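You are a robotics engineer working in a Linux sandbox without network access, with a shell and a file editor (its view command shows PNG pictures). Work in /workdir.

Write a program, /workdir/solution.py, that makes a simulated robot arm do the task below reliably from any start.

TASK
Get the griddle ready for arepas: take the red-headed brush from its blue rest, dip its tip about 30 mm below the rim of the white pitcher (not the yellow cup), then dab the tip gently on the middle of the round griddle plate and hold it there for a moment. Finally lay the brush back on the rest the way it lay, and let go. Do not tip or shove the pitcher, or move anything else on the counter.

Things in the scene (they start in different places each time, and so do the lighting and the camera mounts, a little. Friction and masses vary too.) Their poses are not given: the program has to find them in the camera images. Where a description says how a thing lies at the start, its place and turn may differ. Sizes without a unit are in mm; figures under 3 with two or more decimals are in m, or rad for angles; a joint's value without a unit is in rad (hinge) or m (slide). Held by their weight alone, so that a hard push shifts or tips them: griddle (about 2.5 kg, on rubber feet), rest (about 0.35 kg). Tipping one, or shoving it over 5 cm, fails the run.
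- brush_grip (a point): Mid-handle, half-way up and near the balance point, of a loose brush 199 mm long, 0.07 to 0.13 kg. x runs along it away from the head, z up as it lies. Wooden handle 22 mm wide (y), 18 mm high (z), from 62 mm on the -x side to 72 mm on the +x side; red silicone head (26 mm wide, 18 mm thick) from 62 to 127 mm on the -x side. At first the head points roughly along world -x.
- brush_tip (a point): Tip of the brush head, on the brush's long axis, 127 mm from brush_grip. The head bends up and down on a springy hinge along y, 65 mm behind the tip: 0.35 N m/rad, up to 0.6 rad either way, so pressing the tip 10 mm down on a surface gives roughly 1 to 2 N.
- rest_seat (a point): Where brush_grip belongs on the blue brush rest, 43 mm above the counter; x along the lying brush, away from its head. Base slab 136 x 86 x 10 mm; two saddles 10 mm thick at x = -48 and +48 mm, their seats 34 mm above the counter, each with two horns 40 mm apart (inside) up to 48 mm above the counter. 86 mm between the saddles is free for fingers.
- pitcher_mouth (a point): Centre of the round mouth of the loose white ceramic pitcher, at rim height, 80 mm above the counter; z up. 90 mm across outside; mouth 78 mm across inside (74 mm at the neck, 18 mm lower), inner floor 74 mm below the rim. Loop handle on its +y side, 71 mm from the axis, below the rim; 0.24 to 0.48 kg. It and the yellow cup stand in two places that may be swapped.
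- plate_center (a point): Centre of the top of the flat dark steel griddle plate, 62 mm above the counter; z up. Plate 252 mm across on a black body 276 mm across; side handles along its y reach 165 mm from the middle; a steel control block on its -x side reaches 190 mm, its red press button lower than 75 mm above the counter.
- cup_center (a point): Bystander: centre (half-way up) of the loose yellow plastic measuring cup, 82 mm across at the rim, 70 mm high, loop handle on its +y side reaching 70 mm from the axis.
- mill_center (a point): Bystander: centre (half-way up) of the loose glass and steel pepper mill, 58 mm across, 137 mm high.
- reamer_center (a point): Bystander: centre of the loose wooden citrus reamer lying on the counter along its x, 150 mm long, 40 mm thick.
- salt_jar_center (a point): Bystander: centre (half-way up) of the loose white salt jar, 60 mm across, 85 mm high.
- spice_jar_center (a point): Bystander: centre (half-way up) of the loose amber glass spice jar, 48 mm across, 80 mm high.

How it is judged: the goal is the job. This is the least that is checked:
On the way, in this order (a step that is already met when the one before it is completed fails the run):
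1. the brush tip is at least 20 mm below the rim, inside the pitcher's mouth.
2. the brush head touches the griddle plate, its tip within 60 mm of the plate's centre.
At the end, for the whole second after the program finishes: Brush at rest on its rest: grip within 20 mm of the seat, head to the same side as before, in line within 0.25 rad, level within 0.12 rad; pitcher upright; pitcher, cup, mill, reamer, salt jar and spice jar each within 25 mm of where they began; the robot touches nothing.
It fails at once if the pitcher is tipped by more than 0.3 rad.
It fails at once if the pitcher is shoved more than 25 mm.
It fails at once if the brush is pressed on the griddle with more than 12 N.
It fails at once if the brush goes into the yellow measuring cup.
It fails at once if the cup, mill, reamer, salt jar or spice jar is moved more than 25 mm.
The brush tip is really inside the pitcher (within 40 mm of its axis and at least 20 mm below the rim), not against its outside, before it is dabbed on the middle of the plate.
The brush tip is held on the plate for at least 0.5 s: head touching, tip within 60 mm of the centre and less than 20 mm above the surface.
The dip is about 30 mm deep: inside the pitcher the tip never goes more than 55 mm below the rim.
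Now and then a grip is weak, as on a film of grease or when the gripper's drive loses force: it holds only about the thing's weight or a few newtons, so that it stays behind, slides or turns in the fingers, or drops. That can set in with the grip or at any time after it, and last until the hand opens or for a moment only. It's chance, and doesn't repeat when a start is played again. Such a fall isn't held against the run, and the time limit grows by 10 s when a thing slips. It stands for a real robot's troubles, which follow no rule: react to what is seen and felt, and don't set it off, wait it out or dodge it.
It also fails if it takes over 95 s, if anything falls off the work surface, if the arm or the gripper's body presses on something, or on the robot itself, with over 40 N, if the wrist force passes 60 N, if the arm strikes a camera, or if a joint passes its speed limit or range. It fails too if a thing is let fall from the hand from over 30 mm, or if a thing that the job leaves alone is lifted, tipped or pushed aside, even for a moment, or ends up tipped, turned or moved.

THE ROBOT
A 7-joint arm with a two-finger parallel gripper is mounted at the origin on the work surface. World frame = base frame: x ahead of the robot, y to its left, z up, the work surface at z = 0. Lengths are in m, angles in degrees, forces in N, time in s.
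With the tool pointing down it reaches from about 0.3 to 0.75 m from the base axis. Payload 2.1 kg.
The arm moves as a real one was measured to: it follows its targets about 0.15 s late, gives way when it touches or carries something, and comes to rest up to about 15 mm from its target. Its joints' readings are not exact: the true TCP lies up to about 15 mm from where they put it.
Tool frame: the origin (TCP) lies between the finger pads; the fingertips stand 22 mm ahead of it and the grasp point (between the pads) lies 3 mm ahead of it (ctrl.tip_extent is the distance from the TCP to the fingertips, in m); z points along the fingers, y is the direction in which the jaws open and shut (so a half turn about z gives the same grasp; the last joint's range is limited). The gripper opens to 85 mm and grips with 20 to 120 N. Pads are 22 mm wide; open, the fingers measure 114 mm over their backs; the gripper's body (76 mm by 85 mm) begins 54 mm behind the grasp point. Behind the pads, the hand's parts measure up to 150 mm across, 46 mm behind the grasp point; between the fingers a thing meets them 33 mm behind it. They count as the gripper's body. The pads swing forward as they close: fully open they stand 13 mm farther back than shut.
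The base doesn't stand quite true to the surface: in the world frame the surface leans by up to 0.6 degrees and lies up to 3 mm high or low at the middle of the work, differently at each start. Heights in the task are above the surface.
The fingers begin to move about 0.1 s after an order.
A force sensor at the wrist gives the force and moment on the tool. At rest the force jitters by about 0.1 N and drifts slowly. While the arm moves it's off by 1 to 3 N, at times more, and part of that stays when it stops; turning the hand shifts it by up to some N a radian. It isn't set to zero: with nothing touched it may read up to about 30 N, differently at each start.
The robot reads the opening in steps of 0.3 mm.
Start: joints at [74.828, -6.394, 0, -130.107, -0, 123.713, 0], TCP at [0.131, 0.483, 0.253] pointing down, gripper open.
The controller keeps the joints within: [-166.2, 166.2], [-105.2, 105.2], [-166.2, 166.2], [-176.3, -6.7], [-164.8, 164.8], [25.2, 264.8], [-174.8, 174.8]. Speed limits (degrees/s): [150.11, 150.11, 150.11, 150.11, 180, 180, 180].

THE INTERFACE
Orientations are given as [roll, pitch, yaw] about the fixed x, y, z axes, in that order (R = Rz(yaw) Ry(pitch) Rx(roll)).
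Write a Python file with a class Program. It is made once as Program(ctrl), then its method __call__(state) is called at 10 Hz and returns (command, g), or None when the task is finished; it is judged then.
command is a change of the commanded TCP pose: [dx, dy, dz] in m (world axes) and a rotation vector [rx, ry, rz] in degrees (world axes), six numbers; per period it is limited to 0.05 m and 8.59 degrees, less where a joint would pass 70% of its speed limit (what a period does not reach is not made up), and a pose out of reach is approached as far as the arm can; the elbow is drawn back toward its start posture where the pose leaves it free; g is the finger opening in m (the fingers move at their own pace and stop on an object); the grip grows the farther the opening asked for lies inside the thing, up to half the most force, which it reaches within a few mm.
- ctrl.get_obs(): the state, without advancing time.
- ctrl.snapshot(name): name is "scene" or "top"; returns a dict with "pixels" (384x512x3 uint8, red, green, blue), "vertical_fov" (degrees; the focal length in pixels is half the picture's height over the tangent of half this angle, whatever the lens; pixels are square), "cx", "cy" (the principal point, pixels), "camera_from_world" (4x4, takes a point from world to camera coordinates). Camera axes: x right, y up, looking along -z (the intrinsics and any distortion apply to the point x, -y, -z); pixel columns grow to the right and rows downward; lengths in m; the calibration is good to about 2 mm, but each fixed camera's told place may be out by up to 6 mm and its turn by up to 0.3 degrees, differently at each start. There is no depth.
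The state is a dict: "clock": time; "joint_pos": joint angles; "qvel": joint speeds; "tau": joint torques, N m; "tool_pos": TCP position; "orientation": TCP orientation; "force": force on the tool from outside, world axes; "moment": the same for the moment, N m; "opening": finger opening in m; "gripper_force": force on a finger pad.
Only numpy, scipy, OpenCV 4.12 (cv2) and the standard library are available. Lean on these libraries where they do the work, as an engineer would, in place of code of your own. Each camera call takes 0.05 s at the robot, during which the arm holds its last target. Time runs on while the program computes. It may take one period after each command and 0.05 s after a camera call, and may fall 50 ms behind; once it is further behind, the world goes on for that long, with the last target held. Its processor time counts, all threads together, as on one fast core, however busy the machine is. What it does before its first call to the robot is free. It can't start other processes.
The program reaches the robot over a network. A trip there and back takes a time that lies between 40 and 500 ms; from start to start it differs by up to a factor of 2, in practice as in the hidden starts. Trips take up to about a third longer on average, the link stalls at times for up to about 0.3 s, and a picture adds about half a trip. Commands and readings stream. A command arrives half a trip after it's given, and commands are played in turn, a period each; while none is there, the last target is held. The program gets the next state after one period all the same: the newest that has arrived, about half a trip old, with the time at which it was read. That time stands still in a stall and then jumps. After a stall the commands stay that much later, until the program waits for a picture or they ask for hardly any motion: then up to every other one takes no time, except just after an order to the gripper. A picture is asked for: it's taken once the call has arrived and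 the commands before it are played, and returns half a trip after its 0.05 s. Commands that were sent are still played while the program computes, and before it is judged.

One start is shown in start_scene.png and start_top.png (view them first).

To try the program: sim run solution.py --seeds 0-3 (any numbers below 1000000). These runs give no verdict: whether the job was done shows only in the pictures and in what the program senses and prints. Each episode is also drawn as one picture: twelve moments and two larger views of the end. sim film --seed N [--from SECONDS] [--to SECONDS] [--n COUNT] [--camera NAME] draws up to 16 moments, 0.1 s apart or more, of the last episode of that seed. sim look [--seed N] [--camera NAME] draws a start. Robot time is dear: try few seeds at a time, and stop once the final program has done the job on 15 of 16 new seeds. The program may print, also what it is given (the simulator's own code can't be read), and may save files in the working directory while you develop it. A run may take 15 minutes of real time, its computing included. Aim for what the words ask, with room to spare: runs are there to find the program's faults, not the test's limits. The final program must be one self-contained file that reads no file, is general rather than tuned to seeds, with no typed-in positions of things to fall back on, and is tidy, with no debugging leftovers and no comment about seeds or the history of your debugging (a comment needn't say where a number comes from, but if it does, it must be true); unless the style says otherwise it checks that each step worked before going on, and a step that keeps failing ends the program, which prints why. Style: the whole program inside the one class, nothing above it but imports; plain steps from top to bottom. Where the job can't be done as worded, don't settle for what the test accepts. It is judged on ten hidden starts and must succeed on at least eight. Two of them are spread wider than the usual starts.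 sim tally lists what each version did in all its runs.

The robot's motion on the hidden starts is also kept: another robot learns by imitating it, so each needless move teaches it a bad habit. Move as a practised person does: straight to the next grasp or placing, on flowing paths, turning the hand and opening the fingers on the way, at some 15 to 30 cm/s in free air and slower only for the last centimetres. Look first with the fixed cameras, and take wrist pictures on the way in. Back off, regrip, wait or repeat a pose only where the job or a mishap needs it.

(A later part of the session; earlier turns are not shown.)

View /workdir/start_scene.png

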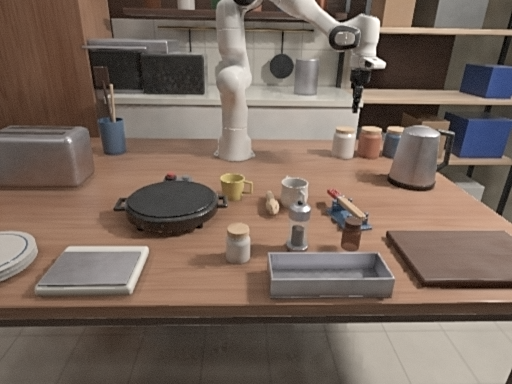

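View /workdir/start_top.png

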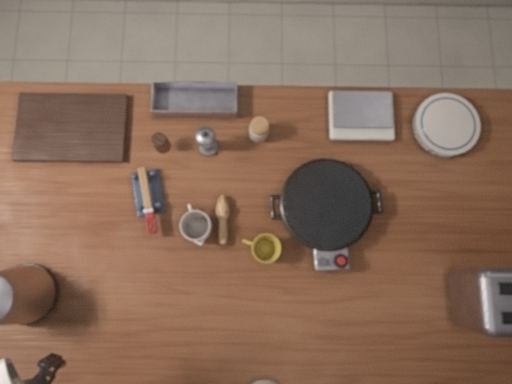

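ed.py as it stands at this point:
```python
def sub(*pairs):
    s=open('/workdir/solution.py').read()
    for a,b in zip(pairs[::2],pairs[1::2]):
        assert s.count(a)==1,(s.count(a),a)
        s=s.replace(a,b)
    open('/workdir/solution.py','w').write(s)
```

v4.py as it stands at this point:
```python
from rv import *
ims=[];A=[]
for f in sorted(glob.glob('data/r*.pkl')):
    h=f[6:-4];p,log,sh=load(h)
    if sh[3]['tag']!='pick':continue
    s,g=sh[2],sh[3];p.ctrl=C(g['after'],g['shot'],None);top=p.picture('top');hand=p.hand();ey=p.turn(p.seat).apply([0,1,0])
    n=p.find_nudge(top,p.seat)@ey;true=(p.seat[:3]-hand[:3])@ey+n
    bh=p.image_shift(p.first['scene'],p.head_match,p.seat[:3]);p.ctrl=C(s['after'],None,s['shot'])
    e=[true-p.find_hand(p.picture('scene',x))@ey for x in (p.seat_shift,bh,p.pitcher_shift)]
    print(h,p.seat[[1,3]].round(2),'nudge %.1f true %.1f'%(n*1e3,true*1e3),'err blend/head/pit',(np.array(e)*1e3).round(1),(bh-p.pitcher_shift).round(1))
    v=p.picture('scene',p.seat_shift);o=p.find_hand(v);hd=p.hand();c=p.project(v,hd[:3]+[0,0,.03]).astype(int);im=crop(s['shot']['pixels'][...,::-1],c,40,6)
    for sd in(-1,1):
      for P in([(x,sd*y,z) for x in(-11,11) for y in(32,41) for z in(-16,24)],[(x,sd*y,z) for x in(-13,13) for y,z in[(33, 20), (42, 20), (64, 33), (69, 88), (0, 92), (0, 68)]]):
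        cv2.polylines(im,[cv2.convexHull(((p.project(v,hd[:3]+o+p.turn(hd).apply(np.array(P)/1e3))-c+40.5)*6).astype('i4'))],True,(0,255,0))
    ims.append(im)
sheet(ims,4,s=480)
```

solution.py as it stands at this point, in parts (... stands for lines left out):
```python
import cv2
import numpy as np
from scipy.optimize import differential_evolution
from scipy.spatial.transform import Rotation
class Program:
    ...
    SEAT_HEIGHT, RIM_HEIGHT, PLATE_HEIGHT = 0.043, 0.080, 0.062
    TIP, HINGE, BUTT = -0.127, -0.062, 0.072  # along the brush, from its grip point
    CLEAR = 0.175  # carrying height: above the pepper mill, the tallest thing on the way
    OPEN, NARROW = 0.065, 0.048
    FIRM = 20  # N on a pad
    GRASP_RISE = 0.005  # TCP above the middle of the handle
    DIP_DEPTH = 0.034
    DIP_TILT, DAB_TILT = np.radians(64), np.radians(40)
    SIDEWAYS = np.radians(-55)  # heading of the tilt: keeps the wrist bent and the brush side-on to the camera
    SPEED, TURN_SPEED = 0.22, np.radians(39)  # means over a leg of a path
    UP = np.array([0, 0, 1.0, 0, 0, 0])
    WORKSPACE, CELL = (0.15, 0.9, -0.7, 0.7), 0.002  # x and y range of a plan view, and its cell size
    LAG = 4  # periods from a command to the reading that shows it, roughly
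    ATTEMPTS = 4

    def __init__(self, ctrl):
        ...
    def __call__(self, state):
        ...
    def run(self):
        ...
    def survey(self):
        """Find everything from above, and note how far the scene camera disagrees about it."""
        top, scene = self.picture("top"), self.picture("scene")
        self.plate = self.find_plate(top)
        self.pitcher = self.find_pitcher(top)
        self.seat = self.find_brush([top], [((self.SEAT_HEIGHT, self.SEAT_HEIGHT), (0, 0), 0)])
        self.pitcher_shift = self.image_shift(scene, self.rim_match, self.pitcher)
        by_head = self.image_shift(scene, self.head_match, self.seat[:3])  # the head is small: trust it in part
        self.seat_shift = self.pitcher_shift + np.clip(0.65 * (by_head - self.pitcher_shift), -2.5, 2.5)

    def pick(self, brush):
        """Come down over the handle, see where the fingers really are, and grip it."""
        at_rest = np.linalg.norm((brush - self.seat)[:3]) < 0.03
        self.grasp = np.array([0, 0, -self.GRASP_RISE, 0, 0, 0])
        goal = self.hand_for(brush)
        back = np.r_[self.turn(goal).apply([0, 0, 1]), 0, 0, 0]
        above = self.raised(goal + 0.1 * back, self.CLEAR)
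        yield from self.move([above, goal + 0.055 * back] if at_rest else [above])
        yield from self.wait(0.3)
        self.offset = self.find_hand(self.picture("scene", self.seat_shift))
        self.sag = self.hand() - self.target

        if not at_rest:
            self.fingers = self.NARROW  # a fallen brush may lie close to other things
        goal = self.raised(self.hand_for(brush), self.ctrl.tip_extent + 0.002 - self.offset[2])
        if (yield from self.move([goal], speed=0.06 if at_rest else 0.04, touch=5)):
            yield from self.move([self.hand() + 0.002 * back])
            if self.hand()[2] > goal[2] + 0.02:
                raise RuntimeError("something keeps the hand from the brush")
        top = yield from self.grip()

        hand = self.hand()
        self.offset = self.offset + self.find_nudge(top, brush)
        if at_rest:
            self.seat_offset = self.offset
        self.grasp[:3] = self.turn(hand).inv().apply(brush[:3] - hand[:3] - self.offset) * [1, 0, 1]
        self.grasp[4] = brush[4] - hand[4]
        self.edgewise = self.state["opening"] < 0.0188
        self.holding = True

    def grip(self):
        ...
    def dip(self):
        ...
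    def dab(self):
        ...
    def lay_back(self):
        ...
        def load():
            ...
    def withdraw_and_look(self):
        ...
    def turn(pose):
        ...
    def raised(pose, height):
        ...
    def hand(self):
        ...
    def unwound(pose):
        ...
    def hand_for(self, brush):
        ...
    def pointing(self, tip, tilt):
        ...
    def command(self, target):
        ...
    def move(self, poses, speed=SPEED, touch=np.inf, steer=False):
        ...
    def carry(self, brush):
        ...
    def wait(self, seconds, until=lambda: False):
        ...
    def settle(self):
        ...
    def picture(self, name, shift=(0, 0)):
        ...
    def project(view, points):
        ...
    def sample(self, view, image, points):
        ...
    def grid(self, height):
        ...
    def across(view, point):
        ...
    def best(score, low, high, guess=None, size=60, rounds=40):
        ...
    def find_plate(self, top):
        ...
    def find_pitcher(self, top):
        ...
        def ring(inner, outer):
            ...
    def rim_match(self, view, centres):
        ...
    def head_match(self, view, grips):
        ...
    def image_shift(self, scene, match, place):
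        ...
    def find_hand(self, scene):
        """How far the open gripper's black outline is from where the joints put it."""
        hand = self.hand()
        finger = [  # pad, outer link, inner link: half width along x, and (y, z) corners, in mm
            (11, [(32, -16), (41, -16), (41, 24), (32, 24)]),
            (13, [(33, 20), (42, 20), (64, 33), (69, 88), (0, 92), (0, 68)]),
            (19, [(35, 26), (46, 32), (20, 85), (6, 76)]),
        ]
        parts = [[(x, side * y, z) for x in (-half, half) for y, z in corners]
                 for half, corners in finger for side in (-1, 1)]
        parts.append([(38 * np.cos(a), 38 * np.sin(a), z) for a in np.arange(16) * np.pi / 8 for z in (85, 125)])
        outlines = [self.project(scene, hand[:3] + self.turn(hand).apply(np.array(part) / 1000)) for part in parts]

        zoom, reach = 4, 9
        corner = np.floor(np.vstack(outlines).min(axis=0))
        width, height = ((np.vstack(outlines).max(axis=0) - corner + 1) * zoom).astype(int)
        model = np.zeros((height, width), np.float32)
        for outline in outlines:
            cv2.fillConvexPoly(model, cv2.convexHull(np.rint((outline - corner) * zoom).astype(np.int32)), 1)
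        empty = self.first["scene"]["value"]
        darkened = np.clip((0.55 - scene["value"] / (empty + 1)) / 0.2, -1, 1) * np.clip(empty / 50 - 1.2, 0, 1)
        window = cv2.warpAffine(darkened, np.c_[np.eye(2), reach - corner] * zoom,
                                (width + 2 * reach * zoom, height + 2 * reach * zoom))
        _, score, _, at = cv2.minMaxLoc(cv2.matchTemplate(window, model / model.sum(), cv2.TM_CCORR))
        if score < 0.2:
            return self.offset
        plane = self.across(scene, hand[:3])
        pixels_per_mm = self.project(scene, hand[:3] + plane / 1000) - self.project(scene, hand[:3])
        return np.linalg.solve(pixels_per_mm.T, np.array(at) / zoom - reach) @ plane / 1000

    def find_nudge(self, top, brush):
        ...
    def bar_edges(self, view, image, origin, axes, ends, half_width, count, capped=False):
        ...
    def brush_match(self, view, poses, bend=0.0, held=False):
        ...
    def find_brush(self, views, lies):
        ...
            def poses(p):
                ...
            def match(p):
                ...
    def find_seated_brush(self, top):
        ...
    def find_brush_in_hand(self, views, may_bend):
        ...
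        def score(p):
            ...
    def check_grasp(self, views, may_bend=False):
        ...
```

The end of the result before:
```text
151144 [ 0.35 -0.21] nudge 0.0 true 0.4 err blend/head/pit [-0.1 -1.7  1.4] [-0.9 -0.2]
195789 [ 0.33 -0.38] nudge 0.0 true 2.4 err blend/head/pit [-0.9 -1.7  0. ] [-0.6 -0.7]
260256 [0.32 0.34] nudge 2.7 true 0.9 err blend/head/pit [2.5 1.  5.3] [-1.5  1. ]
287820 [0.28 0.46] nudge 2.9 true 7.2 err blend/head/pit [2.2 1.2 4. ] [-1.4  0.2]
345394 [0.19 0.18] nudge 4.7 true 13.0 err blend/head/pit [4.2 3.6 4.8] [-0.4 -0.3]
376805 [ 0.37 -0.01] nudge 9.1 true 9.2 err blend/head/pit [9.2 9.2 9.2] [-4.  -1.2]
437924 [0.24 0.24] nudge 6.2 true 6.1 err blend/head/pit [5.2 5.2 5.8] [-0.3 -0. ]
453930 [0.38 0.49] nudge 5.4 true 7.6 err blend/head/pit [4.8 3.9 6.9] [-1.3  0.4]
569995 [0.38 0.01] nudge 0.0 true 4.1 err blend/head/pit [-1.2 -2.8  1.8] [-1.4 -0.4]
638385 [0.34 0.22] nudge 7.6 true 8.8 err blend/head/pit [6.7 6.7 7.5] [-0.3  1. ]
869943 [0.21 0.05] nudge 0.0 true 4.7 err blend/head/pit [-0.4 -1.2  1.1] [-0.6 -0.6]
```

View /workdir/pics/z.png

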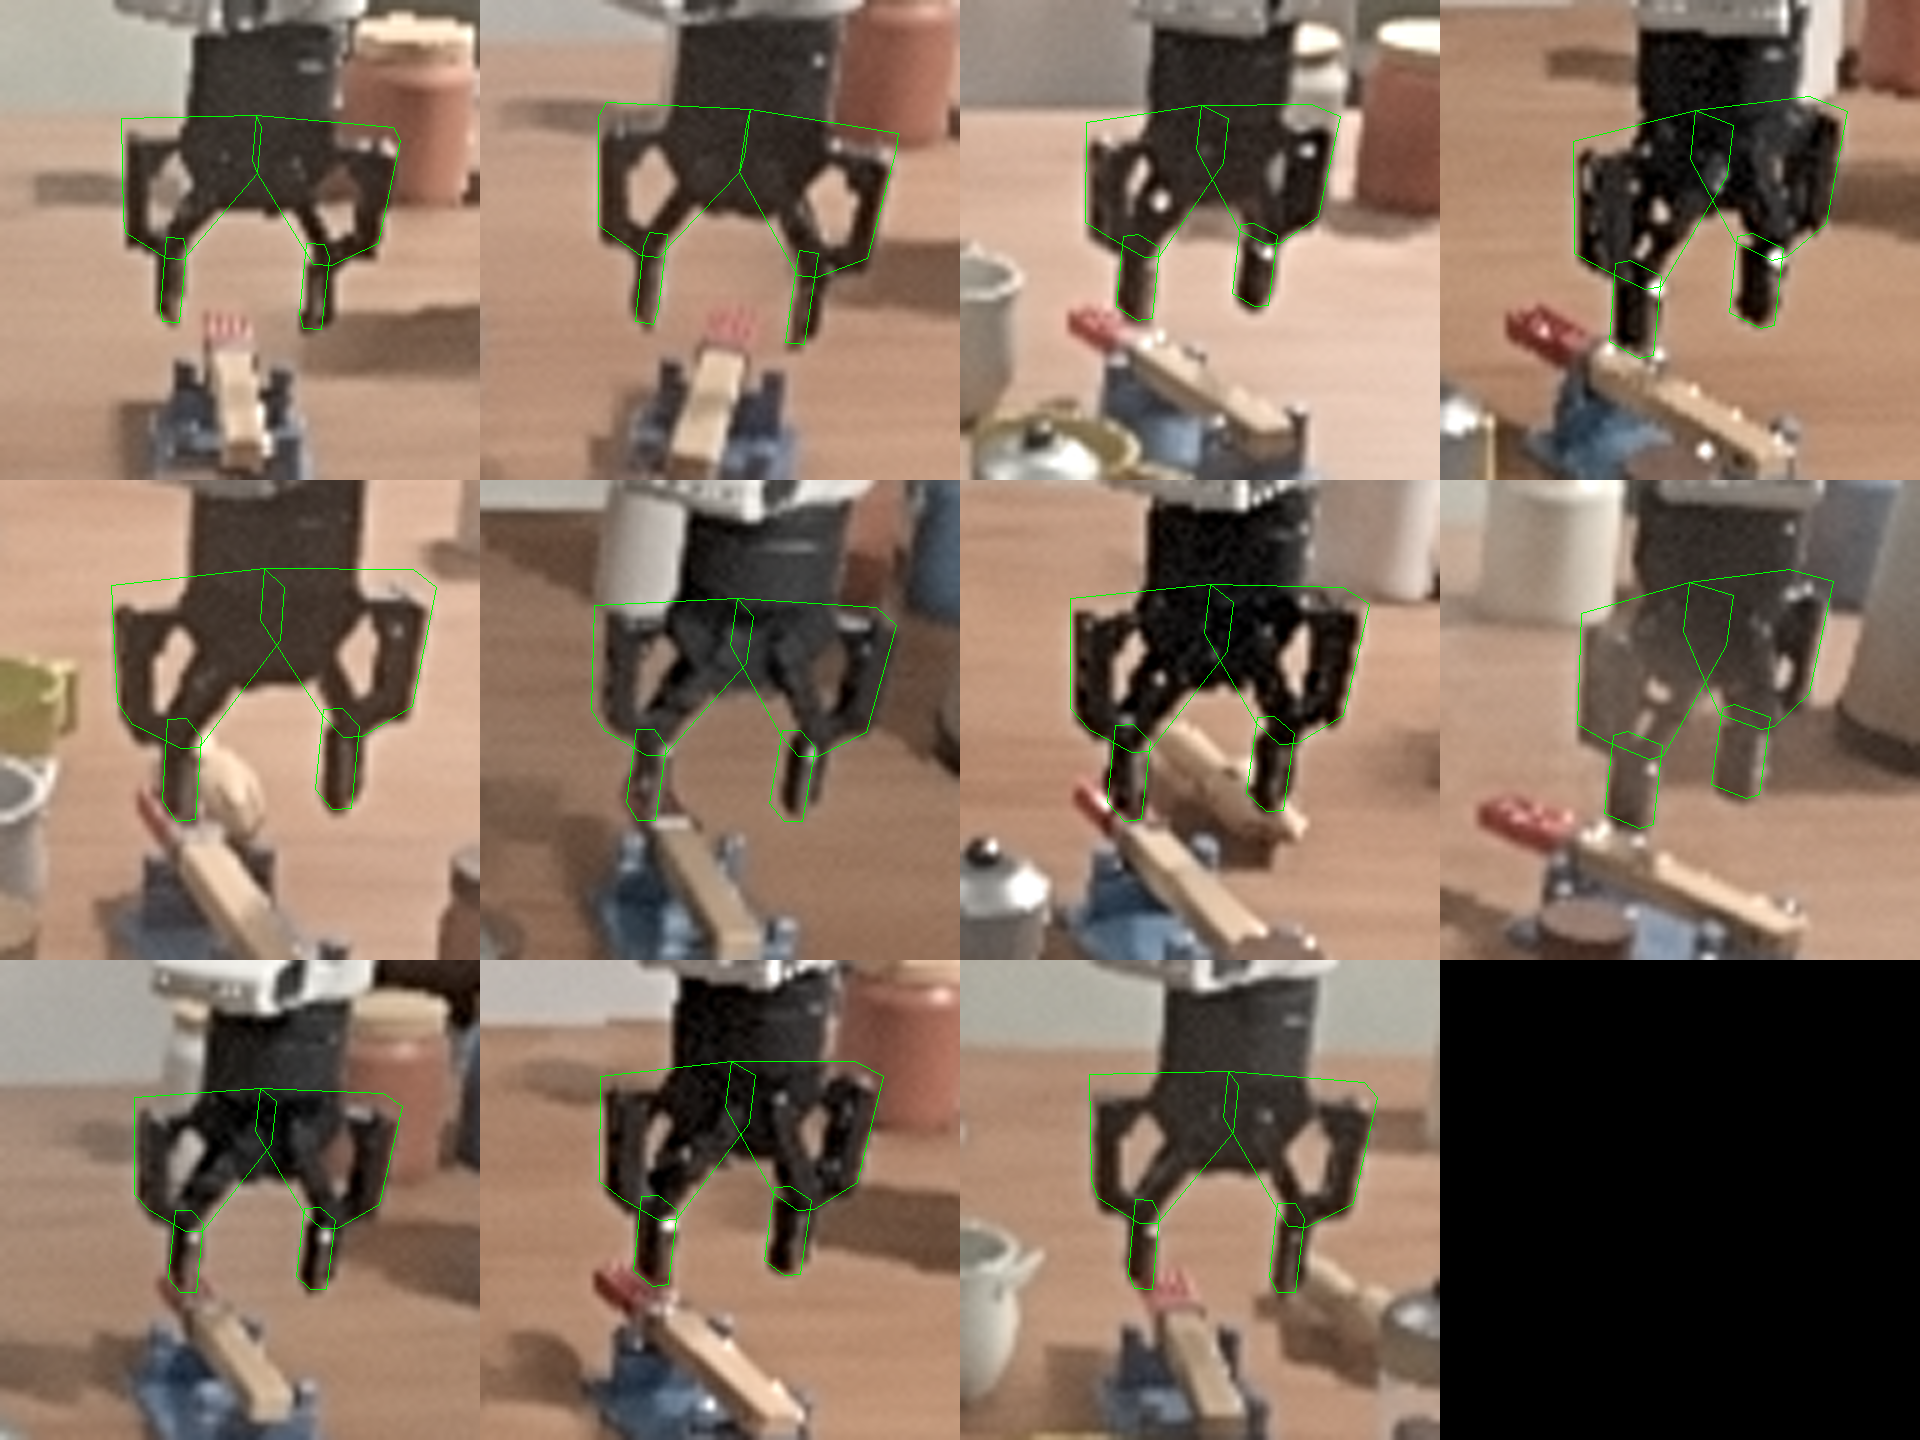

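```bash
cd /workdir; python3 - <<'E'
from ed import sub
s=open('solution.py').read()
cut=lambda a,b:s[s.index(a):s.index(b)]
sub(cut('        finger = [','        parts = [['),'''        finger = [  # half width along x, and (y, z) corners, in mm
            (11, [(32, -16), (41, -16), (41, 24), (32, 24)]),  # pad
            (13, [(33, 20), (42, 20), (64, 28), (64, 38), (33, 32)]),  # pad's carrier
            (13, [(53, 30), (64, 28), (67, 80), (54, 80)]),  # outer link
            (13, [(0, 69), (66, 67), (66, 80), (0, 83)]),  # knuckle
            (19, [(33, 26), (43, 32), (22, 72), (10, 62)]),  # inner link
            (19, [(0, 56), (20, 56), (38, 85), (0, 85)]),  # palm
        ]
''','(0.55 - scene["value"]','(0.68 - scene["value"]','if score < 0.2:','if score < 0.1:','np.clip(0.65 * (by_head - self.pitcher_shift), -2.5, 2.5)','np.clip(0.8 * (by_head - self.pitcher_shift), -2.5, 2.5)',
'''        self.grasp[4] = brush[4] - hand[4]
''','''        self.grasp[2] = max(self.grasp[2], 0.004 - self.ctrl.tip_extent)  # it is held, so it is within the pads
        self.grasp[4] = brush[4] - hand[4]
''')
E
sed -i 's/(64, 33), (69, 88), (0, 92), (0, 68)/(64,28),(67,80),(0,83),(0,56)/' v4.py; python3 v4.py
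```

View /workdir/pics/z.png

```text
151144 [ 0.35 -0.21] nudge 0.0 true 0.4 err blend/head/pit [-1.  -1.8  1.4] [-0.9 -0.2]
195789 [ 0.33 -0.38] nudge 0.0 true 2.4 err blend/head/pit [-1.8 -1.9 -0.2] [-0.6 -0.7]
260256 [0.32 0.34] nudge 2.7 true 0.9 err blend/head/pit [1.7 1.  5.3] [-1.5  1. ]
287820 [0.28 0.46] nudge 2.9 true 7.2 err blend/head/pit [0.8 0.2 3. ] [-1.4  0.2]
345394 [0.19 0.18] nudge 4.7 true 13.0 err blend/head/pit [3.6 3.6 4.8] [-0.4 -0.3]
376805 [ 0.37 -0.01] nudge 9.1 true 9.2 err blend/head/pit [ 5.2  1.1 12. ] [-4.  -1.2]
437924 [0.24 0.24] nudge 6.2 true 6.1 err blend/head/pit [4.5 4.5 5.1] [-0.3 -0. ]
453930 [0.38 0.49] nudge 5.4 true 7.6 err blend/head/pit [4.2 3.8 6.8] [-1.3  0.4]
569995 [0.38 0.01] nudge 0.0 true 4.1 err blend/head/pit [-2.8 -3.5  1. ] [-1.4 -0.4]
638385 [0.34 0.22] nudge 7.6 true 8.8 err blend/head/pit [5.9 5.3 6.8] [-0.3  1. ]
869943 [0.21 0.05] nudge 0.0 true 4.7 err blend/head/pit [-1.2 -1.2  0.3] [-0.6 -0.6]
```

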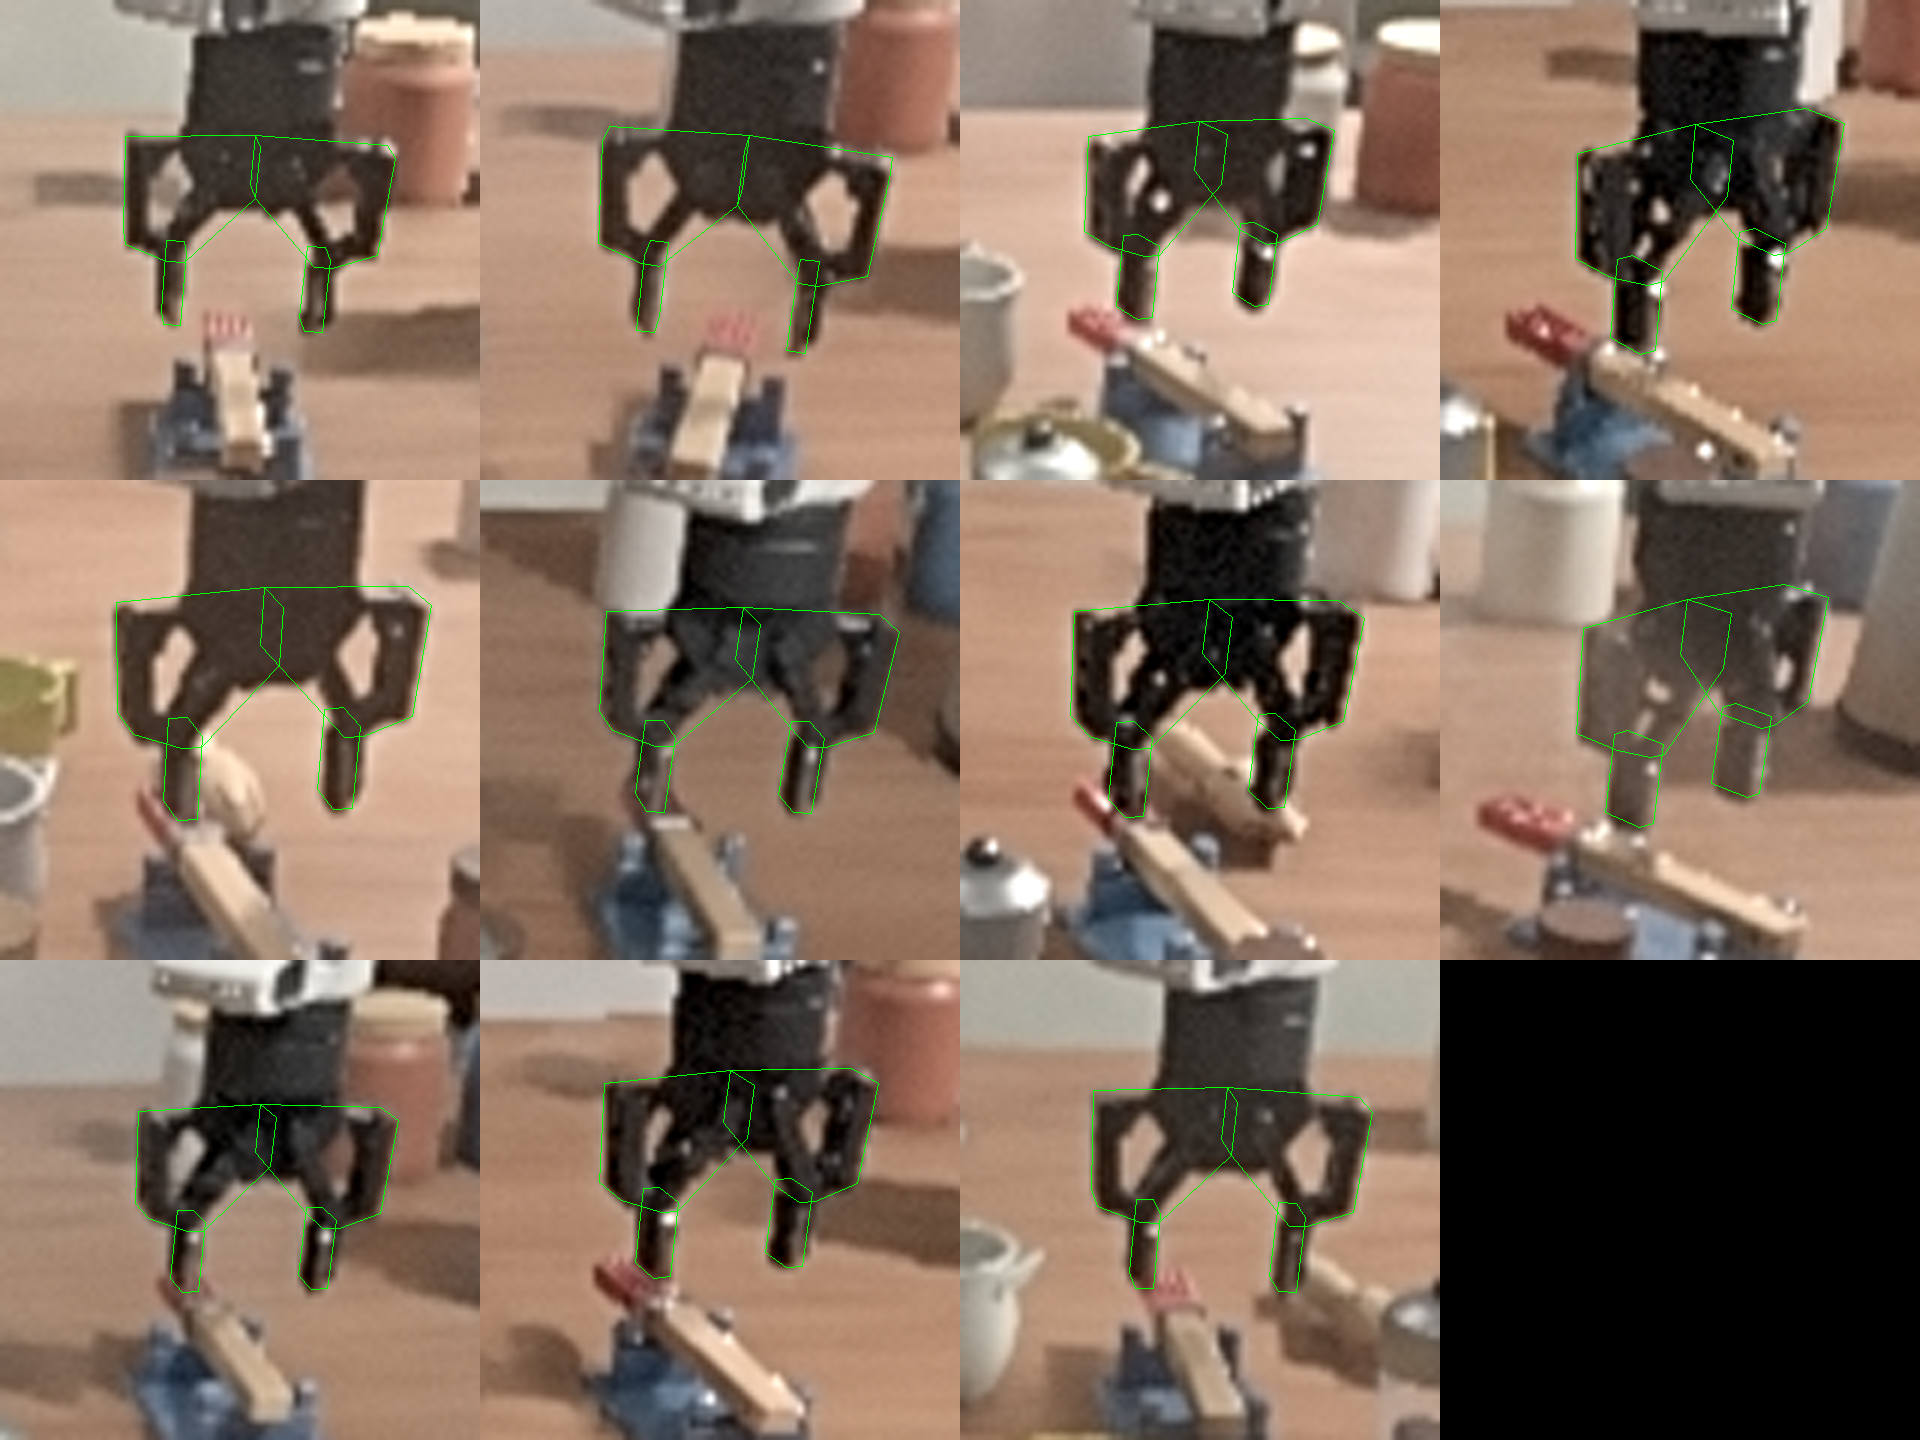

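```bash
cd /workdir; python3 - <<'E'
from ed import sub
sub('np.clip(0.8 * (by_head - self.pitcher_shift), -2.5, 2.5)','np.clip(by_head - self.pitcher_shift, -3, 3)  # a jar may hide the head','  # the head is small: trust it in part','',
'    SIDEWAYS = np.radians(-55)  # heading of the tilt: keeps the wrist bent and the brush side-on to the camera','    SIDEWAYS = np.radians(-55)  # tilting this way keeps the wrist bent and the brush side-on to the scene camera')
E
cat solution.py; sim run solution.py --seeds 2000-2007
```

```text
import cv2
import numpy as np
from scipy.optimize import differential_evolution
from scipy.spatial.transform import Rotation


class Program:
    """Dips the brush in the pitcher, dabs it on the griddle and lays it back on its rest.

    A pose is [x, y, z, heading, tilt, roll] in m and rad. The brush's x axis points away from its
    head, and a positive tilt lowers the head. The hand's frame is the tool frame turned half a turn
    about x, so that hand and brush have the same angles in a square grasp.
    """

    SEAT_HEIGHT, RIM_HEIGHT, PLATE_HEIGHT = 0.043, 0.080, 0.062
    TIP, HINGE, BUTT = -0.127, -0.062, 0.072  # along the brush, from its grip point
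    CLEAR = 0.175  # carrying height: above the pepper mill, the tallest thing on the way
    OPEN, NARROW = 0.065, 0.048
    FIRM = 20  # N on a pad
    GRASP_RISE = 0.005  # TCP above the middle of the handle
    DIP_DEPTH = 0.034
    DIP_TILT, DAB_TILT = np.radians(64), np.radians(40)
    SIDEWAYS = np.radians(-55)  # tilting this way keeps the wrist bent and the brush side-on to the scene camera
    SPEED, TURN_SPEED = 0.22, np.radians(39)  # means over a leg of a path
    UP = np.array([0, 0, 1.0, 0, 0, 0])
    WORKSPACE, CELL = (0.15, 0.9, -0.7, 0.7), 0.002  # x and y range of a plan view, and its cell size
    LAG = 4  # periods from a command to the reading that shows it, roughly
    ATTEMPTS = 4

    def __init__(self, ctrl):
        self.ctrl = ctrl
        self.state = ctrl.get_obs()
        self.home = self.hand()
        self.target = self.hand()  # the pose last commanded
        self.sag = np.zeros(6)  # pose read minus pose commanded
        self.offset = np.zeros(3)  # place seen minus place read
        self.seat_offset = np.zeros(3)  # the same, at the rest
        self.grasp = np.zeros(6)  # pose of the brush in the hand
        self.forces = []  # wrist forces since the last move began
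        self.fingers = self.OPEN
        self.holding = self.edgewise = self.dipped = self.dabbed = False
        self.first = {}  # each camera's first view
        self.steps = self.run()

    def __call__(self, state):
        self.state = state
        self.forces.append(state["force"])
        try:
            return next(self.steps, None)
        except RuntimeError as reason:
            print(f"Stopped: {reason}.")
            return None

    # ---------------------------------------------------------------- the job

    def run(self):
        self.survey()
        brush = self.seat
        for _ in range(self.ATTEMPTS):
            try:
                yield from self.pick(brush)
                if not self.dipped:
                    yield from self.dip()
                if not self.dabbed:
                    yield from self.dab()
            except RuntimeError as mishap:
                print(f"Mishap: {mishap}.")
            try:
                if self.holding:
                    yield from self.lay_back()
            except RuntimeError as mishap:
                print(f"Mishap: {mishap}.")
            brush, seated = yield from self.withdraw_and_look()
            if self.dabbed and seated:
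                if self.edgewise:
                    raise RuntimeError("the brush is back on its rest, but a fall has left it on its side")
                print("Done: dipped, dabbed, and the brush is back on its rest.")
                return
        raise RuntimeError(f"the job is unfinished after {self.ATTEMPTS} attempts")

    def survey(self):
        """Find everything from above, and note how far the scene camera disagrees about it."""
        top, scene = self.picture("top"), self.picture("scene")
        self.plate = self.find_plate(top)
        self.pitcher = self.find_pitcher(top)
        self.seat = self.find_brush([top], [((self.SEAT_HEIGHT, self.SEAT_HEIGHT), (0, 0), 0)])
        self.pitcher_shift = self.image_shift(scene, self.rim_match, self.pitcher)
        by_head = self.image_shift(scene, self.head_match, self.seat[:3])
        self.seat_shift = self.pitcher_shift + np.clip(by_head - self.pitcher_shift, -3, 3)  # a jar may hide the head

    def pick(self, brush):
        """Come down over the handle, see where the fingers really are, and grip it."""
        at_rest = np.linalg.norm((brush - self.seat)[:3]) < 0.03
        self.grasp = np.array([0, 0, -self.GRASP_RISE, 0, 0, 0])
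        goal = self.hand_for(brush)
        back = np.r_[self.turn(goal).apply([0, 0, 1]), 0, 0, 0]
        above = self.raised(goal + 0.1 * back, self.CLEAR)
        yield from self.move([above, goal + 0.055 * back] if at_rest else [above])
        yield from self.wait(0.3)
        self.offset = self.find_hand(self.picture("scene", self.seat_shift))
        self.sag = self.hand() - self.target

        if not at_rest:
            self.fingers = self.NARROW  # a fallen brush may lie close to other things
        goal = self.raised(self.hand_for(brush), self.ctrl.tip_extent + 0.002 - self.offset[2])
        if (yield from self.move([goal], speed=0.06 if at_rest else 0.04, touch=5)):
            yield from self.move([self.hand() + 0.002 * back])
            if self.hand()[2] > goal[2] + 0.02:
                raise RuntimeError("something keeps the hand from the brush")
        top = yield from self.grip()

        hand = self.hand()
        self.offset = self.offset + self.find_nudge(top, brush)
        if at_rest:
            self.seat_offset = self.offset
        self.grasp[:3] = self.turn(hand).inv().apply(brush[:3] - hand[:3] - self.offset) * [1, 0, 1]
        self.grasp[2] = max(self.grasp[2], 0.004 - self.ctrl.tip_extent)  # it is held, so it is within the pads
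        self.grasp[4] = brush[4] - hand[4]
        self.edgewise = self.state["opening"] < 0.0188
        self.holding = True

    def grip(self):
        """Close on the handle, afresh if the grip is weak; return the view from above."""
        for _ in range(3):
            self.fingers = 0.0
            yield from self.wait(0.5)
            top = self.picture("top")
            yield from self.wait(0.5, lambda: self.state["gripper_force"] > self.FIRM)
            if not 0.014 < self.state["opening"] < 0.03:
                raise RuntimeError("the fingers did not close on the handle")
            if self.state["gripper_force"] > self.FIRM:
                return top
            print("Mishap: the grip is weak.")
            self.fingers = self.NARROW
            yield from self.wait(0.5)
        raise RuntimeError("the grip stays weak")

    def dip(self):
        """Bring the tip over the mouth, check it with both cameras, and lower it in."""
        inside = self.pointing(self.pitcher - [0, 0, self.DIP_DEPTH], self.DIP_TILT)
        lean = self.DIP_DEPTH / np.tan(self.DIP_TILT) * np.array([np.cos(inside[3]), np.sin(inside[3])])
        inside[:2] -= lean / 2  # centres the slanted head in the mouth
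        yield from self.carry(inside + (self.DIP_DEPTH + 0.035) * self.UP)
        yield from self.wait(0.3)
        slipped, _ = self.check_grasp([self.picture("top"), self.picture("scene", self.pitcher_shift)])
        self.sag = self.hand() - self.target
        if slipped or self.state["gripper_force"] < self.FIRM:
            raise RuntimeError("the brush is loose in the fingers")

        goal = self.hand_for(inside)
        if (yield from self.move([goal], speed=0.06, touch=5)):
            raise RuntimeError("the brush met the pitcher")
        yield from self.wait(1.0, lambda: self.hand()[2] < goal[2] + 0.005)
        if self.hand()[2] > goal[2] + 0.007:
            raise RuntimeError("the tip did not get deep enough")
        self.dipped = True

    def dab(self):
        """Lower the tip until the head bends on the plate, and hold it there."""
        on_plate = self.pointing(self.plate, self.DAB_TILT)
        yield from self.carry(on_plate + 0.03 * self.UP)
        if self.state["gripper_force"] < self.FIRM:
            raise RuntimeError("the brush is loose in the fingers")
        speed = 0.006 if self.edgewise else 0.035  # on its side, the head cannot give way
        for press in (0.014, 0.020, 0.026):
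            felt = yield from self.move([self.hand_for(on_plate - press * self.UP)], speed, touch=3.5)
            yield from self.wait(0.4)
            slipped, bend = self.check_grasp([self.picture("scene", self.pitcher_shift)], may_bend=True)
            load = self.state["force"][2] - np.median(self.forces[:13], axis=0)[2]
            if bend > 0.12 or (bend > 0.03 and load > 1.2) or (felt and self.edgewise):
                yield from self.wait(0.3)
                self.dabbed = True
                return
            if slipped:
                raise RuntimeError("the brush is loose in the fingers")
        raise RuntimeError("the tip did not meet the plate")

    def lay_back(self):
        """Lower the handle between the horns until the saddles carry it."""
        self.offset = self.seat_offset
        self.grasp[0] = np.clip(self.grasp[0], -0.025, 0.025)  # keeps the fingers between the saddles
        self.grasp[4] = np.clip(self.grasp[4], -0.6, 0.45)  # keeps the hand off the counter
        yield from self.carry(self.seat + 0.03 * self.UP)
        yield from self.settle()
        free = np.median(self.forces[-3:], axis=0)[2]

        def load():
            return min(force[2] for force in self.forces[-2:]) - free

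        for press in (0.004, 0.010, 0.016, 0.022):
            goal = self.hand_for(self.seat - press * self.UP)
            yield from self.move([goal], speed=0.03, touch=6, steer=True)
            yield from self.wait(0.8, lambda: load() > 1.5)
            if load() > 0.7:
                self.holding = False
                return
        raise RuntimeError("the rest was not felt under the brush")

    def withdraw_and_look(self):
        """Let go and rise out of the top camera's way; return the brush's pose, and whether it is seated."""
        if self.holding:
            raise RuntimeError("the brush could not be put down")
        self.fingers = self.OPEN
        yield from self.wait(0.3)
        above = self.raised(self.target + self.sag, self.CLEAR)
        if np.linalg.norm(above[:2] - self.seat[:2]) < 0.1:
            aside = np.r_[self.seat[:2], self.CLEAR, self.seat[3:]]
            aside[1] += np.clip(0.43 - (aside[1] - self.first["top"]["eye"][1]), 0.04, 0.14)
            yield from self.move([above, aside])
            brush = self.find_seated_brush(self.picture("top"))
            if brush is not None:
                return brush, True
            above = aside
        yield from self.move([above, self.home])
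        views = [self.picture("top"), self.picture("scene", self.seat_shift)]
        level = [((height, height), (0, 0), 0.1) for height in (0.009, self.SEAT_HEIGHT, self.PLATE_HEIGHT + 0.009)]
        return self.find_brush(views, level + [((0.009, 0.11), (-0.6, 1.1), 0)]), False

    # ---------------------------------------------------------------- poses

    @staticmethod
    def turn(pose):
        return Rotation.from_euler("ZYX", pose[..., 3:6] * [1, -1, 1])

    @staticmethod
    def raised(pose, height):
        return np.r_[pose[:2], max(pose[2], height), pose[3:]]

    def hand(self):
        """The hand's pose as the robot reads it."""
        tool = Rotation.from_euler("xyz", self.state["orientation"], degrees=True)
        angles = (tool * Rotation.from_euler("x", np.pi)).as_euler("ZYX") * [1, -1, 1]
        return self.unwound(np.r_[self.state["tool_pos"], angles])

    @staticmethod
    def unwound(pose):
        """The same pose with its heading within half a turn of the last joint's middle."""
        bearing = np.arctan2(pose[1], pose[0])
        return np.r_[pose[:3], bearing + (pose[3] - bearing + np.pi) % (2 * np.pi) - np.pi, pose[4:]]

    def hand_for(self, brush):
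        """The hand's pose, as read, that puts the held brush at the given pose."""
        hand = brush - [0, 0, 0, 0, self.grasp[4], 0]
        hand[:3] -= self.turn(hand).apply(self.grasp[:3]) + self.offset
        return hand

    def pointing(self, tip, tilt):
        """The pose of the tilted brush with its tip at the given point."""
        brush = np.r_[tip, min(np.arctan2(tip[1], tip[0]), 0.15) + self.SIDEWAYS, tilt, 0]
        brush[:3] -= self.turn(brush).apply([self.TIP, 0, 0])
        return brush

    # ---------------------------------------------------------------- motion

    def command(self, target):
        """One period's command, provided that a carried brush is still between the fingers."""
        if self.holding and self.state["opening"] < 0.01:
            self.holding = False
            raise RuntimeError("the brush has left the fingers")
        spin = (self.turn(target) * self.turn(self.target).inv()).as_rotvec(degrees=True)
        step = np.r_[target[:3] - self.target[:3], spin]
        self.target = target
        return step, self.fingers

    def move(self, poses, speed=SPEED, touch=np.inf, steer=False):
        """Flow through the poses, each leg starting before the last has ended.

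        `steer` keeps a slow descent on its line. Returns True if a change of force of more than
        `touch` N cut the move short.
        """
        start = self.target
        legs = np.diff([start] + [pose - self.sag for pose in poses], axis=0)
        length, angle = np.linalg.norm(legs[:, :3], axis=1), np.linalg.norm(legs[:, 3:], axis=1)
        spans = np.max([length / speed, 2.7 * np.sqrt(length), angle / self.TURN_SPEED], axis=0).clip(0.2)
        begins = np.r_[0, np.cumsum(spans[:-1] - 0.55 * np.minimum(spans[:-1], spans[1:]))]
        # Turning mostly while the hand is upright spares the wrist a fast swing.
        leads = legs * np.outer(np.sign(legs[:, 4]), [0, 0, 0, 0.7, -0.7, 0])
        sag, sent = self.sag, [start] * self.LAG
        self.forces = [self.state["force"]]
        for time in np.arange(0.1, begins[-1] + spans[-1] + 0.1, 0.1):
            if steer:
                drift = np.clip(self.hand() - sent[-self.LAG] - self.sag, -0.01, 0.01)
                self.sag = self.sag + 0.3 * drift * (1 - self.UP)
            done = (1 - np.cos(np.pi * np.clip((time - begins) / spans, 0, 1))) / 2
            sent.append(start + done @ legs + (done * (1 - done)) @ leads + sag - self.sag)
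            yield self.command(sent[-1])
            change = np.mean(self.forces[-2:], axis=0) - np.median(self.forces[:9], axis=0)
            if len(self.forces) > 4 and np.linalg.norm(change) > touch:
                return True
        return False

    def carry(self, brush):
        """Take the brush in an arc over the things on the counter, and down to the given pose."""
        here, there = self.target + self.sag, self.hand_for(brush)
        lift, over = (self.raised(hand, self.CLEAR - self.TIP * max(0, np.sin(hand[4] + self.grasp[4])))
                      for hand in (here, there))
        yield from self.move([lift, over, there])

    def wait(self, seconds, until=lambda: False):
        for _ in range(round(seconds * 10)):
< truncated lines 301-374 >
...rrenttobest1bin", recombination=0.9, tol=0.001, seed=0,
                                     vectorized=True, updating="deferred", polish=False)
        return fit.x, -fit.fun

    # ---------------------------------------------------------------- finding things

    def find_plate(self, top):
        """The centre of the largest colourless disc."""
        grid = self.grid(self.PLATE_HEIGHT)
        grey = self.sample(top, cv2.medianBlur(top["warm"], 5), grid) < -0.15
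        grey = np.pad(grey[1:-1, 1:-1], 1).astype(np.uint8)
        radius = cv2.distanceTransform(grey, cv2.DIST_L2, cv2.DIST_MASK_PRECISE) * self.CELL
        if not 0.11 < radius.max() < 0.16:
            raise RuntimeError("the griddle plate is not to be seen")
        return grid[radius > radius.max() - 0.003].mean(axis=0)

    def find_pitcher(self, top):
        """The centre of a colourless disc with a bright rim of the pitcher's size."""
        grid = self.grid(self.RIM_HEIGHT)
        warm, white = self.sample(top, top["warm"], grid), self.sample(top, top["white"], grid)
        neutral = np.median(warm[np.linalg.norm(grid - self.plate, axis=2) < 0.08])
        grey = np.clip(1.4 * warm / neutral, 0, 1)
        bright = np.clip(white - np.median(white), 0, 0.6)
        radius = np.hypot(*np.mgrid[-33:34, -33:34]) * self.CELL

        def ring(inner, outer):
            mask = (radius >= inner) & (radius < outer)
            return mask / mask.sum()

        disc = cv2.filter2D(grey, -1, ring(0, 0.043) - ring(0.054, 0.066))
        rim = cv2.filter2D(bright, -1, ring(0.038, 0.046) - (ring(0.028, 0.034) + ring(0.050, 0.056)) / 2)
        score = np.where(disc > 0.5, rim, 0)
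        if score.max() < 0.13:
            raise RuntimeError("the white pitcher is not to be seen")
        return grid[score > 0.9 * score.max()].mean(axis=0)

    def rim_match(self, view, centres):
        """How much brighter the pitcher's rim would be than its surroundings, for each centre."""
        angle = np.linspace(0, 2 * np.pi, 48, endpoint=False)
        circle = np.c_[np.cos(angle), np.sin(angle), 0 * angle]
        inner, rim, outer = (self.sample(view, view["white"], centres[:, None] + radius * circle)
                             for radius in (0.033, 0.042, 0.051))
        return (np.tanh(4 * (rim - inner)) + np.tanh(4 * (rim - outer))).mean(axis=1)

    def head_match(self, view, grips):
        """How red the seated brush's head would be where the ferrule leaves it in sight, for each grip point."""
        face = [(x, y, 0.005) for x in np.linspace(self.TIP, self.HINGE - 0.012, 9)
                for y in np.linspace(-0.012, 0.012, 4)]
        return self.sample(view, view["red"], grips[:, None] + self.turn(self.seat).apply(face)).mean(axis=1)

    def image_shift(self, scene, match, place):
        """Pixels from where the scene camera should show a thing to where `match` finds it."""
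        plane = self.across(scene, place)
        move, _ = self.best(lambda p: match(scene, place + p @ plane), [-0.02] * 2, [0.02] * 2, size=100, rounds=15)
        return self.project(scene, place + move @ plane) - self.project(scene, place)

    def find_hand(self, scene):
        """How far the open gripper's black outline is from where the joints put it."""
        hand = self.hand()
        finger = [  # half width along x, and (y, z) corners, in mm
            (11, [(32, -16), (41, -16), (41, 24), (32, 24)]),  # pad
            (13, [(33, 20), (42, 20), (64, 28), (64, 38), (33, 32)]),  # pad's carrier
            (13, [(53, 30), (64, 28), (67, 80), (54, 80)]),  # outer link
            (13, [(0, 69), (66, 67), (66, 80), (0, 83)]),  # knuckle
            (19, [(33, 26), (43, 32), (22, 72), (10, 62)]),  # inner link
            (19, [(0, 56), (20, 56), (38, 85), (0, 85)]),  # palm
        ]
        parts = [[(x, side * y, z) for x in (-half, half) for y, z in corners]
                 for half, corners in finger for side in (-1, 1)]
        parts.append([(38 * np.cos(a), 38 * np.sin(a), z) for a in np.arange(16) * np.pi / 8 for z in (85, 125)])
        outlines = [self.project(scene, hand[:3] + self.turn(hand).apply(np.array(part) / 1000)) for part in parts]

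        zoom, reach = 4, 9
        corner = np.floor(np.vstack(outlines).min(axis=0))
        width, height = ((np.vstack(outlines).max(axis=0) - corner + 1) * zoom).astype(int)
        model = np.zeros((height, width), np.float32)
        for outline in outlines:
            cv2.fillConvexPoly(model, cv2.convexHull(np.rint((outline - corner) * zoom).astype(np.int32)), 1)
        empty = self.first["scene"]["value"]
        darkened = np.clip((0.68 - scene["value"] / (empty + 1)) / 0.2, -1, 1) * np.clip(empty / 50 - 1.2, 0, 1)
        window = cv2.warpAffine(darkened, np.c_[np.eye(2), reach - corner] * zoom,
                                (width + 2 * reach * zoom, height + 2 * reach * zoom))
        _, score, _, at = cv2.minMaxLoc(cv2.matchTemplate(window, model / model.sum(), cv2.TM_CCORR))
        if score < 0.1:
            return self.offset
        plane = self.across(scene, hand[:3])
        pixels_per_mm = self.project(scene, hand[:3] + plane / 1000) - self.project(scene, hand[:3])
        return np.linalg.solve(pixels_per_mm.T, np.array(at) / zoom - reach) @ plane / 1000

    def find_nudge(self, top, brush):
        """How far the closing fingers moved the brush sideways, by the part of its head that the arm leaves free."""
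        x, y = np.mgrid[self.TIP + 0.006:self.HINGE - 0.01:0.003, -0.034:0.0345:0.001]
        points = brush[:3] + np.dstack([x, y, 0 * x]) @ self.turn(brush).as_matrix().T
        red = self.sample(top, top["red"], points)
        head = red > max(0.1, 0.45 * red.max())
        width = head.sum(axis=1)
        whole = width >= max(22, width.max() - 3)
        if whole.sum() < 3:
            return np.zeros(3)
        return self.turn(brush).apply([0, y[whole][head[whole]].mean(), 0])

    def bar_edges(self, view, image, origin, axes, ends, half_width, count, capped=False):
        """The image on the axis of an 18 mm thick bar, just inside its outline and just outside, per pose.

        A capped bar's +x end is covered by the next part.
        """
        along = axes[:, :, 0]
        sight = origin - view["eye"]
        sight /= np.linalg.norm(sight, axis=1, keepdims=True)
        side = np.cross(along, sight)
        side /= np.linalg.norm(side, axis=1, keepdims=True)
        ahead = np.cross(sight, side)
        stations = np.linspace(ends[0] + 0.005, ends[1] - 0.005, count)
        stations = np.r_[stations, stations, np.repeat(ends, 6)]
        normals = np.repeat(np.stack([side, -side, -ahead, ahead], axis=1), [count, count, 6, 6], axis=1)
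        extent = np.abs(normals @ axes[:, :, 1:]) @ [[half_width], [0.009]]
        extent[:, -12:] *= 0.6  # across an end, the outline falls back from its farthest corner
        if capped:
            extent[:, -6:] *= np.sign((sight * along).sum(axis=1))[:, None, None]
        spread = np.r_[np.zeros(2 * count), np.tile(np.linspace(-0.005, 0.005, 6), 2)]
        edge = origin[:, None] + stations[:, None] * along[:, None] + spread[:, None] * side[:, None]
        return [self.sample(view, image, edge + out * normals) for out in (0, extent - 0.004, extent + 0.004)]

    def brush_match(self, view, poses, bend=0.0, held=False):
        """How well a red head and a wooden handle at each of the poses agree with the view."""
        axes = self.turn(poses).as_matrix()
        bent = self.turn(poses - np.outer(bend, [0, 0, 0, 0, 1, 0])).as_matrix()
        grip, hinge = poses[:, :3], poses[:, :3] + self.HINGE * axes[:, :, 0]
        _, inside, outside = self.bar_edges(view, view["red"], hinge, bent, (self.TIP - self.HINGE, 0), 0.013, 9, True)
        head = np.tanh(5 * (inside.clip(0) - 0.8 * outside.clip(0)))
        middle, inside, outside = self.bar_edges(view, view["colour"], grip, axes, (-0.05, self.BUTT), 0.011, 16)
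        wooden = (np.interp(middle[..., 1], [-0.3, -0.15], [0, 1])
                  * np.interp(middle[..., 2], [-0.7, -0.4, 0.03, 0.12], [0, 1, 1, 0]))
        handle = wooden * np.tanh(2.5 * np.linalg.norm((inside - outside)[..., :3], axis=2))
        handle[:, -12:-6] = 0  # the ferrule gives no clear edge
        if held:
            handle *= np.interp(middle[..., 3], [0.05, 0.14], [0, 1])  # what was there before is not the brush
        return head.mean(axis=1) + handle.mean(axis=1)

    def find_brush(self, views, lies):
        """The pose of the loose brush. Each way it may lie is (range of head height, range of tilt, bonus)."""
        top = views[0]
        grid = self.grid(0)
        count, labels = cv2.connectedComponents((self.sample(top, top["red"], grid) > 0.13).astype(np.uint8))
        spots = [grid[labels == label] for label in range(1, count)]
        fits = []
        for spot in sorted(spots, key=len)[-3:]:
            sight = spot.mean(axis=0) - top["eye"]

            def poses(p):
                head = top["eye"] + np.outer((p[:, 2] - top["eye"][2]) / sight[2], sight) + p[:, :3] * [1, 1, 0]
                pose = np.c_[head, p[:, 3:], np.zeros(len(p))]
                pose[:, :3] -= self.turn(pose).apply([(self.TIP + self.HINGE) / 2, 0, 0])
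                return pose

            def match(p):
                return np.mean([self.brush_match(view, poses(p)) for view in views], axis=0)

            length = cv2.PCACompute(spot[:, :2], None)[1][0]
            for heading in np.arctan2(length[1], length[0]) + np.array([0, np.pi]):
                for heights, tilts, bonus in lies:
                    fit, score = self.best(match, [-0.015, -0.015, heights[0], heading - 0.6, tilts[0]],
                                           [0.015, 0.015, heights[1], heading + 0.6, tilts[1]],
                                           size=160 if np.ptp(tilts) else 50)
                    fits.append((score + bonus, poses(fit[None])[0]))
        score, brush = max(fits, key=lambda fit: fit[0], default=(0, None))
        if score < 0.5:
            raise RuntimeError("the brush is not to be seen")
        return self.unwound(brush)

    def find_seated_brush(self, top):
        """The pose of the brush if it lies on its seat, between the horns of both saddles, else None."""
        span = np.array([0.03, 0.02, 0, 0.3, 0, 0])
        change, score = self.best(lambda p: self.brush_match(top, self.seat + p), -span, span, 0 * span)
        along, across, _ = self.turn(self.seat).inv().apply(change[:3])
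        seen = score > 0.6 * self.brush_match(self.first["top"], self.seat[None])[0]
        if seen and abs(along) < 0.013 and abs(across) + 0.048 * abs(change[3]) < 0.0105:
            return self.seat + change
        return None

    def find_brush_in_hand(self, views, may_bend):
        """How the brush differs from what is expected: x, y, z in the hand's frame, tilt, and head's bend."""
        hand = self.hand()
        turn = self.turn(hand)

        def score(p):
            poses = hand + np.outer(self.grasp[4] + p[:, 3], [0, 0, 0, 0, 1, 0])
            poses[:, :3] += self.offset + turn.apply(self.grasp[:3] + p[:, :3])
            x, y, z, tilt = (p[:, :4] / [0.055, 0.055, 0.055, 0.22]).T
            surprise = y ** 2 + np.minimum(x ** 2 + z ** 2 + tilt ** 2, 0.17)  # a slip may be of any size
            return sum(self.brush_match(view, poses, p[:, 4], held=True) for view in views) - surprise

        fits = []
        for span, size in (([0.015, 0.02, 0.015, 0.1], 50), ([0.06, 0.012, 0.025, 1.0], 160)):
            low, high = np.r_[np.negative(span), -0.1 * may_bend], np.r_[span, 0.6 * may_bend]
            fits.append(self.best(score, low, high, size=size, rounds=24))
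        return max(fits, key=lambda fit: fit[1])

    def check_grasp(self, views, may_bend=False):
        """Whether the brush has slipped, and its head's bend. A small surprise is put down to the joints' readings."""
        change, score = self.find_brush_in_hand(views, may_bend)
        if score < 0.3:
            raise RuntimeError("the brush is not to be seen in the hand")
        hand = self.hand()
        in_scene = self.across(views[-1], hand[:3]) @ self.turn(hand).apply(change[:3])
        slipped = np.linalg.norm(in_scene) > 0.016 or abs(change[3]) > 0.12
        if slipped:
            self.grasp[[0, 2, 4]] += change[[0, 2, 3]]
        else:
            self.offset = self.offset + self.turn(hand).apply(change[:3] + [0, 0, self.TIP * change[3]])
        return slipped, change[4]
seed 2000: ran (28.65 s, 0.72 s of it while the program computed)
  peaks (forces smoothed over 0.04 s; joint_speed as a share of its limit): {'wrist_N': 7.38, 'joint_speed': 0.46}
  printed:
    Done: dipped, dabbed, and the brush is back on its rest.
seed 2001: ran (29.37 s, 0.79 s of it while the program computed)
  peaks (forces smoothed over 0.04 s; joint_speed as a share of its limit): {'wrist_N': 4.58, 'joint_speed': 0.6}
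  printed:
    Done: dipped, dabbed, and the brush is back on its rest.
seed 2002: ran (27.77 s, 0.88 s of it while the program computed)
  peaks (forces smoothed over 0.04 s; joint_speed as a share of its limit): {'wrist_N': 8.61, 'joint_speed': 0.53}
  printed:
    Done: dipped, dabbed, and the brush is back on its rest.
seed 2003: ran (26.86 s, 0.88 s of it while the program computed)
  peaks (forces smoothed over 0.04 s; joint_speed as a share of its limit): {'wrist_N': 2.88, 'joint_speed': 0.54}
  printed:
    Done: dipped, dabbed, and the brush is back on its rest.
seed 2004: ran (29.47 s, 0.73 s of it while the program computed)
  peaks (forces smoothed over 0.04 s; joint_speed as a share of its limit): {'wrist_N': 6.3, 'joint_speed': 0.48}
  printed:
    Done: dipped, dabbed, and the brush is back on its rest.
seed 2005: ran (27.26 s, 0.89 s of it while the program computed)
  peaks (forces smoothed over 0.04 s; joint_speed as a share of its limit): {'wrist_N': 5.3, 'joint_speed': 0.42}
  printed:
    Done: dipped, dabbed, and the brush is back on its rest.
seed 2006: ran (27.25 s, 0.81 s of it while the program computed)
  peaks (forces smoothed over 0.04 s; joint_speed as a share of its limit): {'wrist_N': 4.45, 'joint_speed': 0.59}
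  printed:
    Done: dipped, dabbed, and the brush is back on its rest.
seed 2007: ran (28.97 s, 0.76 s of it while the program computed)
  peaks (forces smoothed over 0.04 s; joint_speed as a share of its limit): {'wrist_N': 8.5, 'joint_speed': 0.49}
  printed:
    Done: dipped, dabbed, and the brush is back on its rest.
seed 2000 drawn, picture: /workdir/pics/film_49_2000.png
seed 2001 drawn, picture: /workdir/pics/film_49_2001.png
seed 2002 drawn, picture: /workdir/pics/film_49_2002.png
seed 2003 drawn, picture: /workdir/pics/film_49_2003.png
seed 2004 drawn, picture: /workdir/pics/film_49_2004.png
seed 2005 drawn, picture: /workdir/pics/film_49_2005.png
seed 2006 drawn, picture: /workdir/pics/film_49_2006.png
seed 2007 drawn, picture: /workdir/pics/film_49_2007.png
8 run
```

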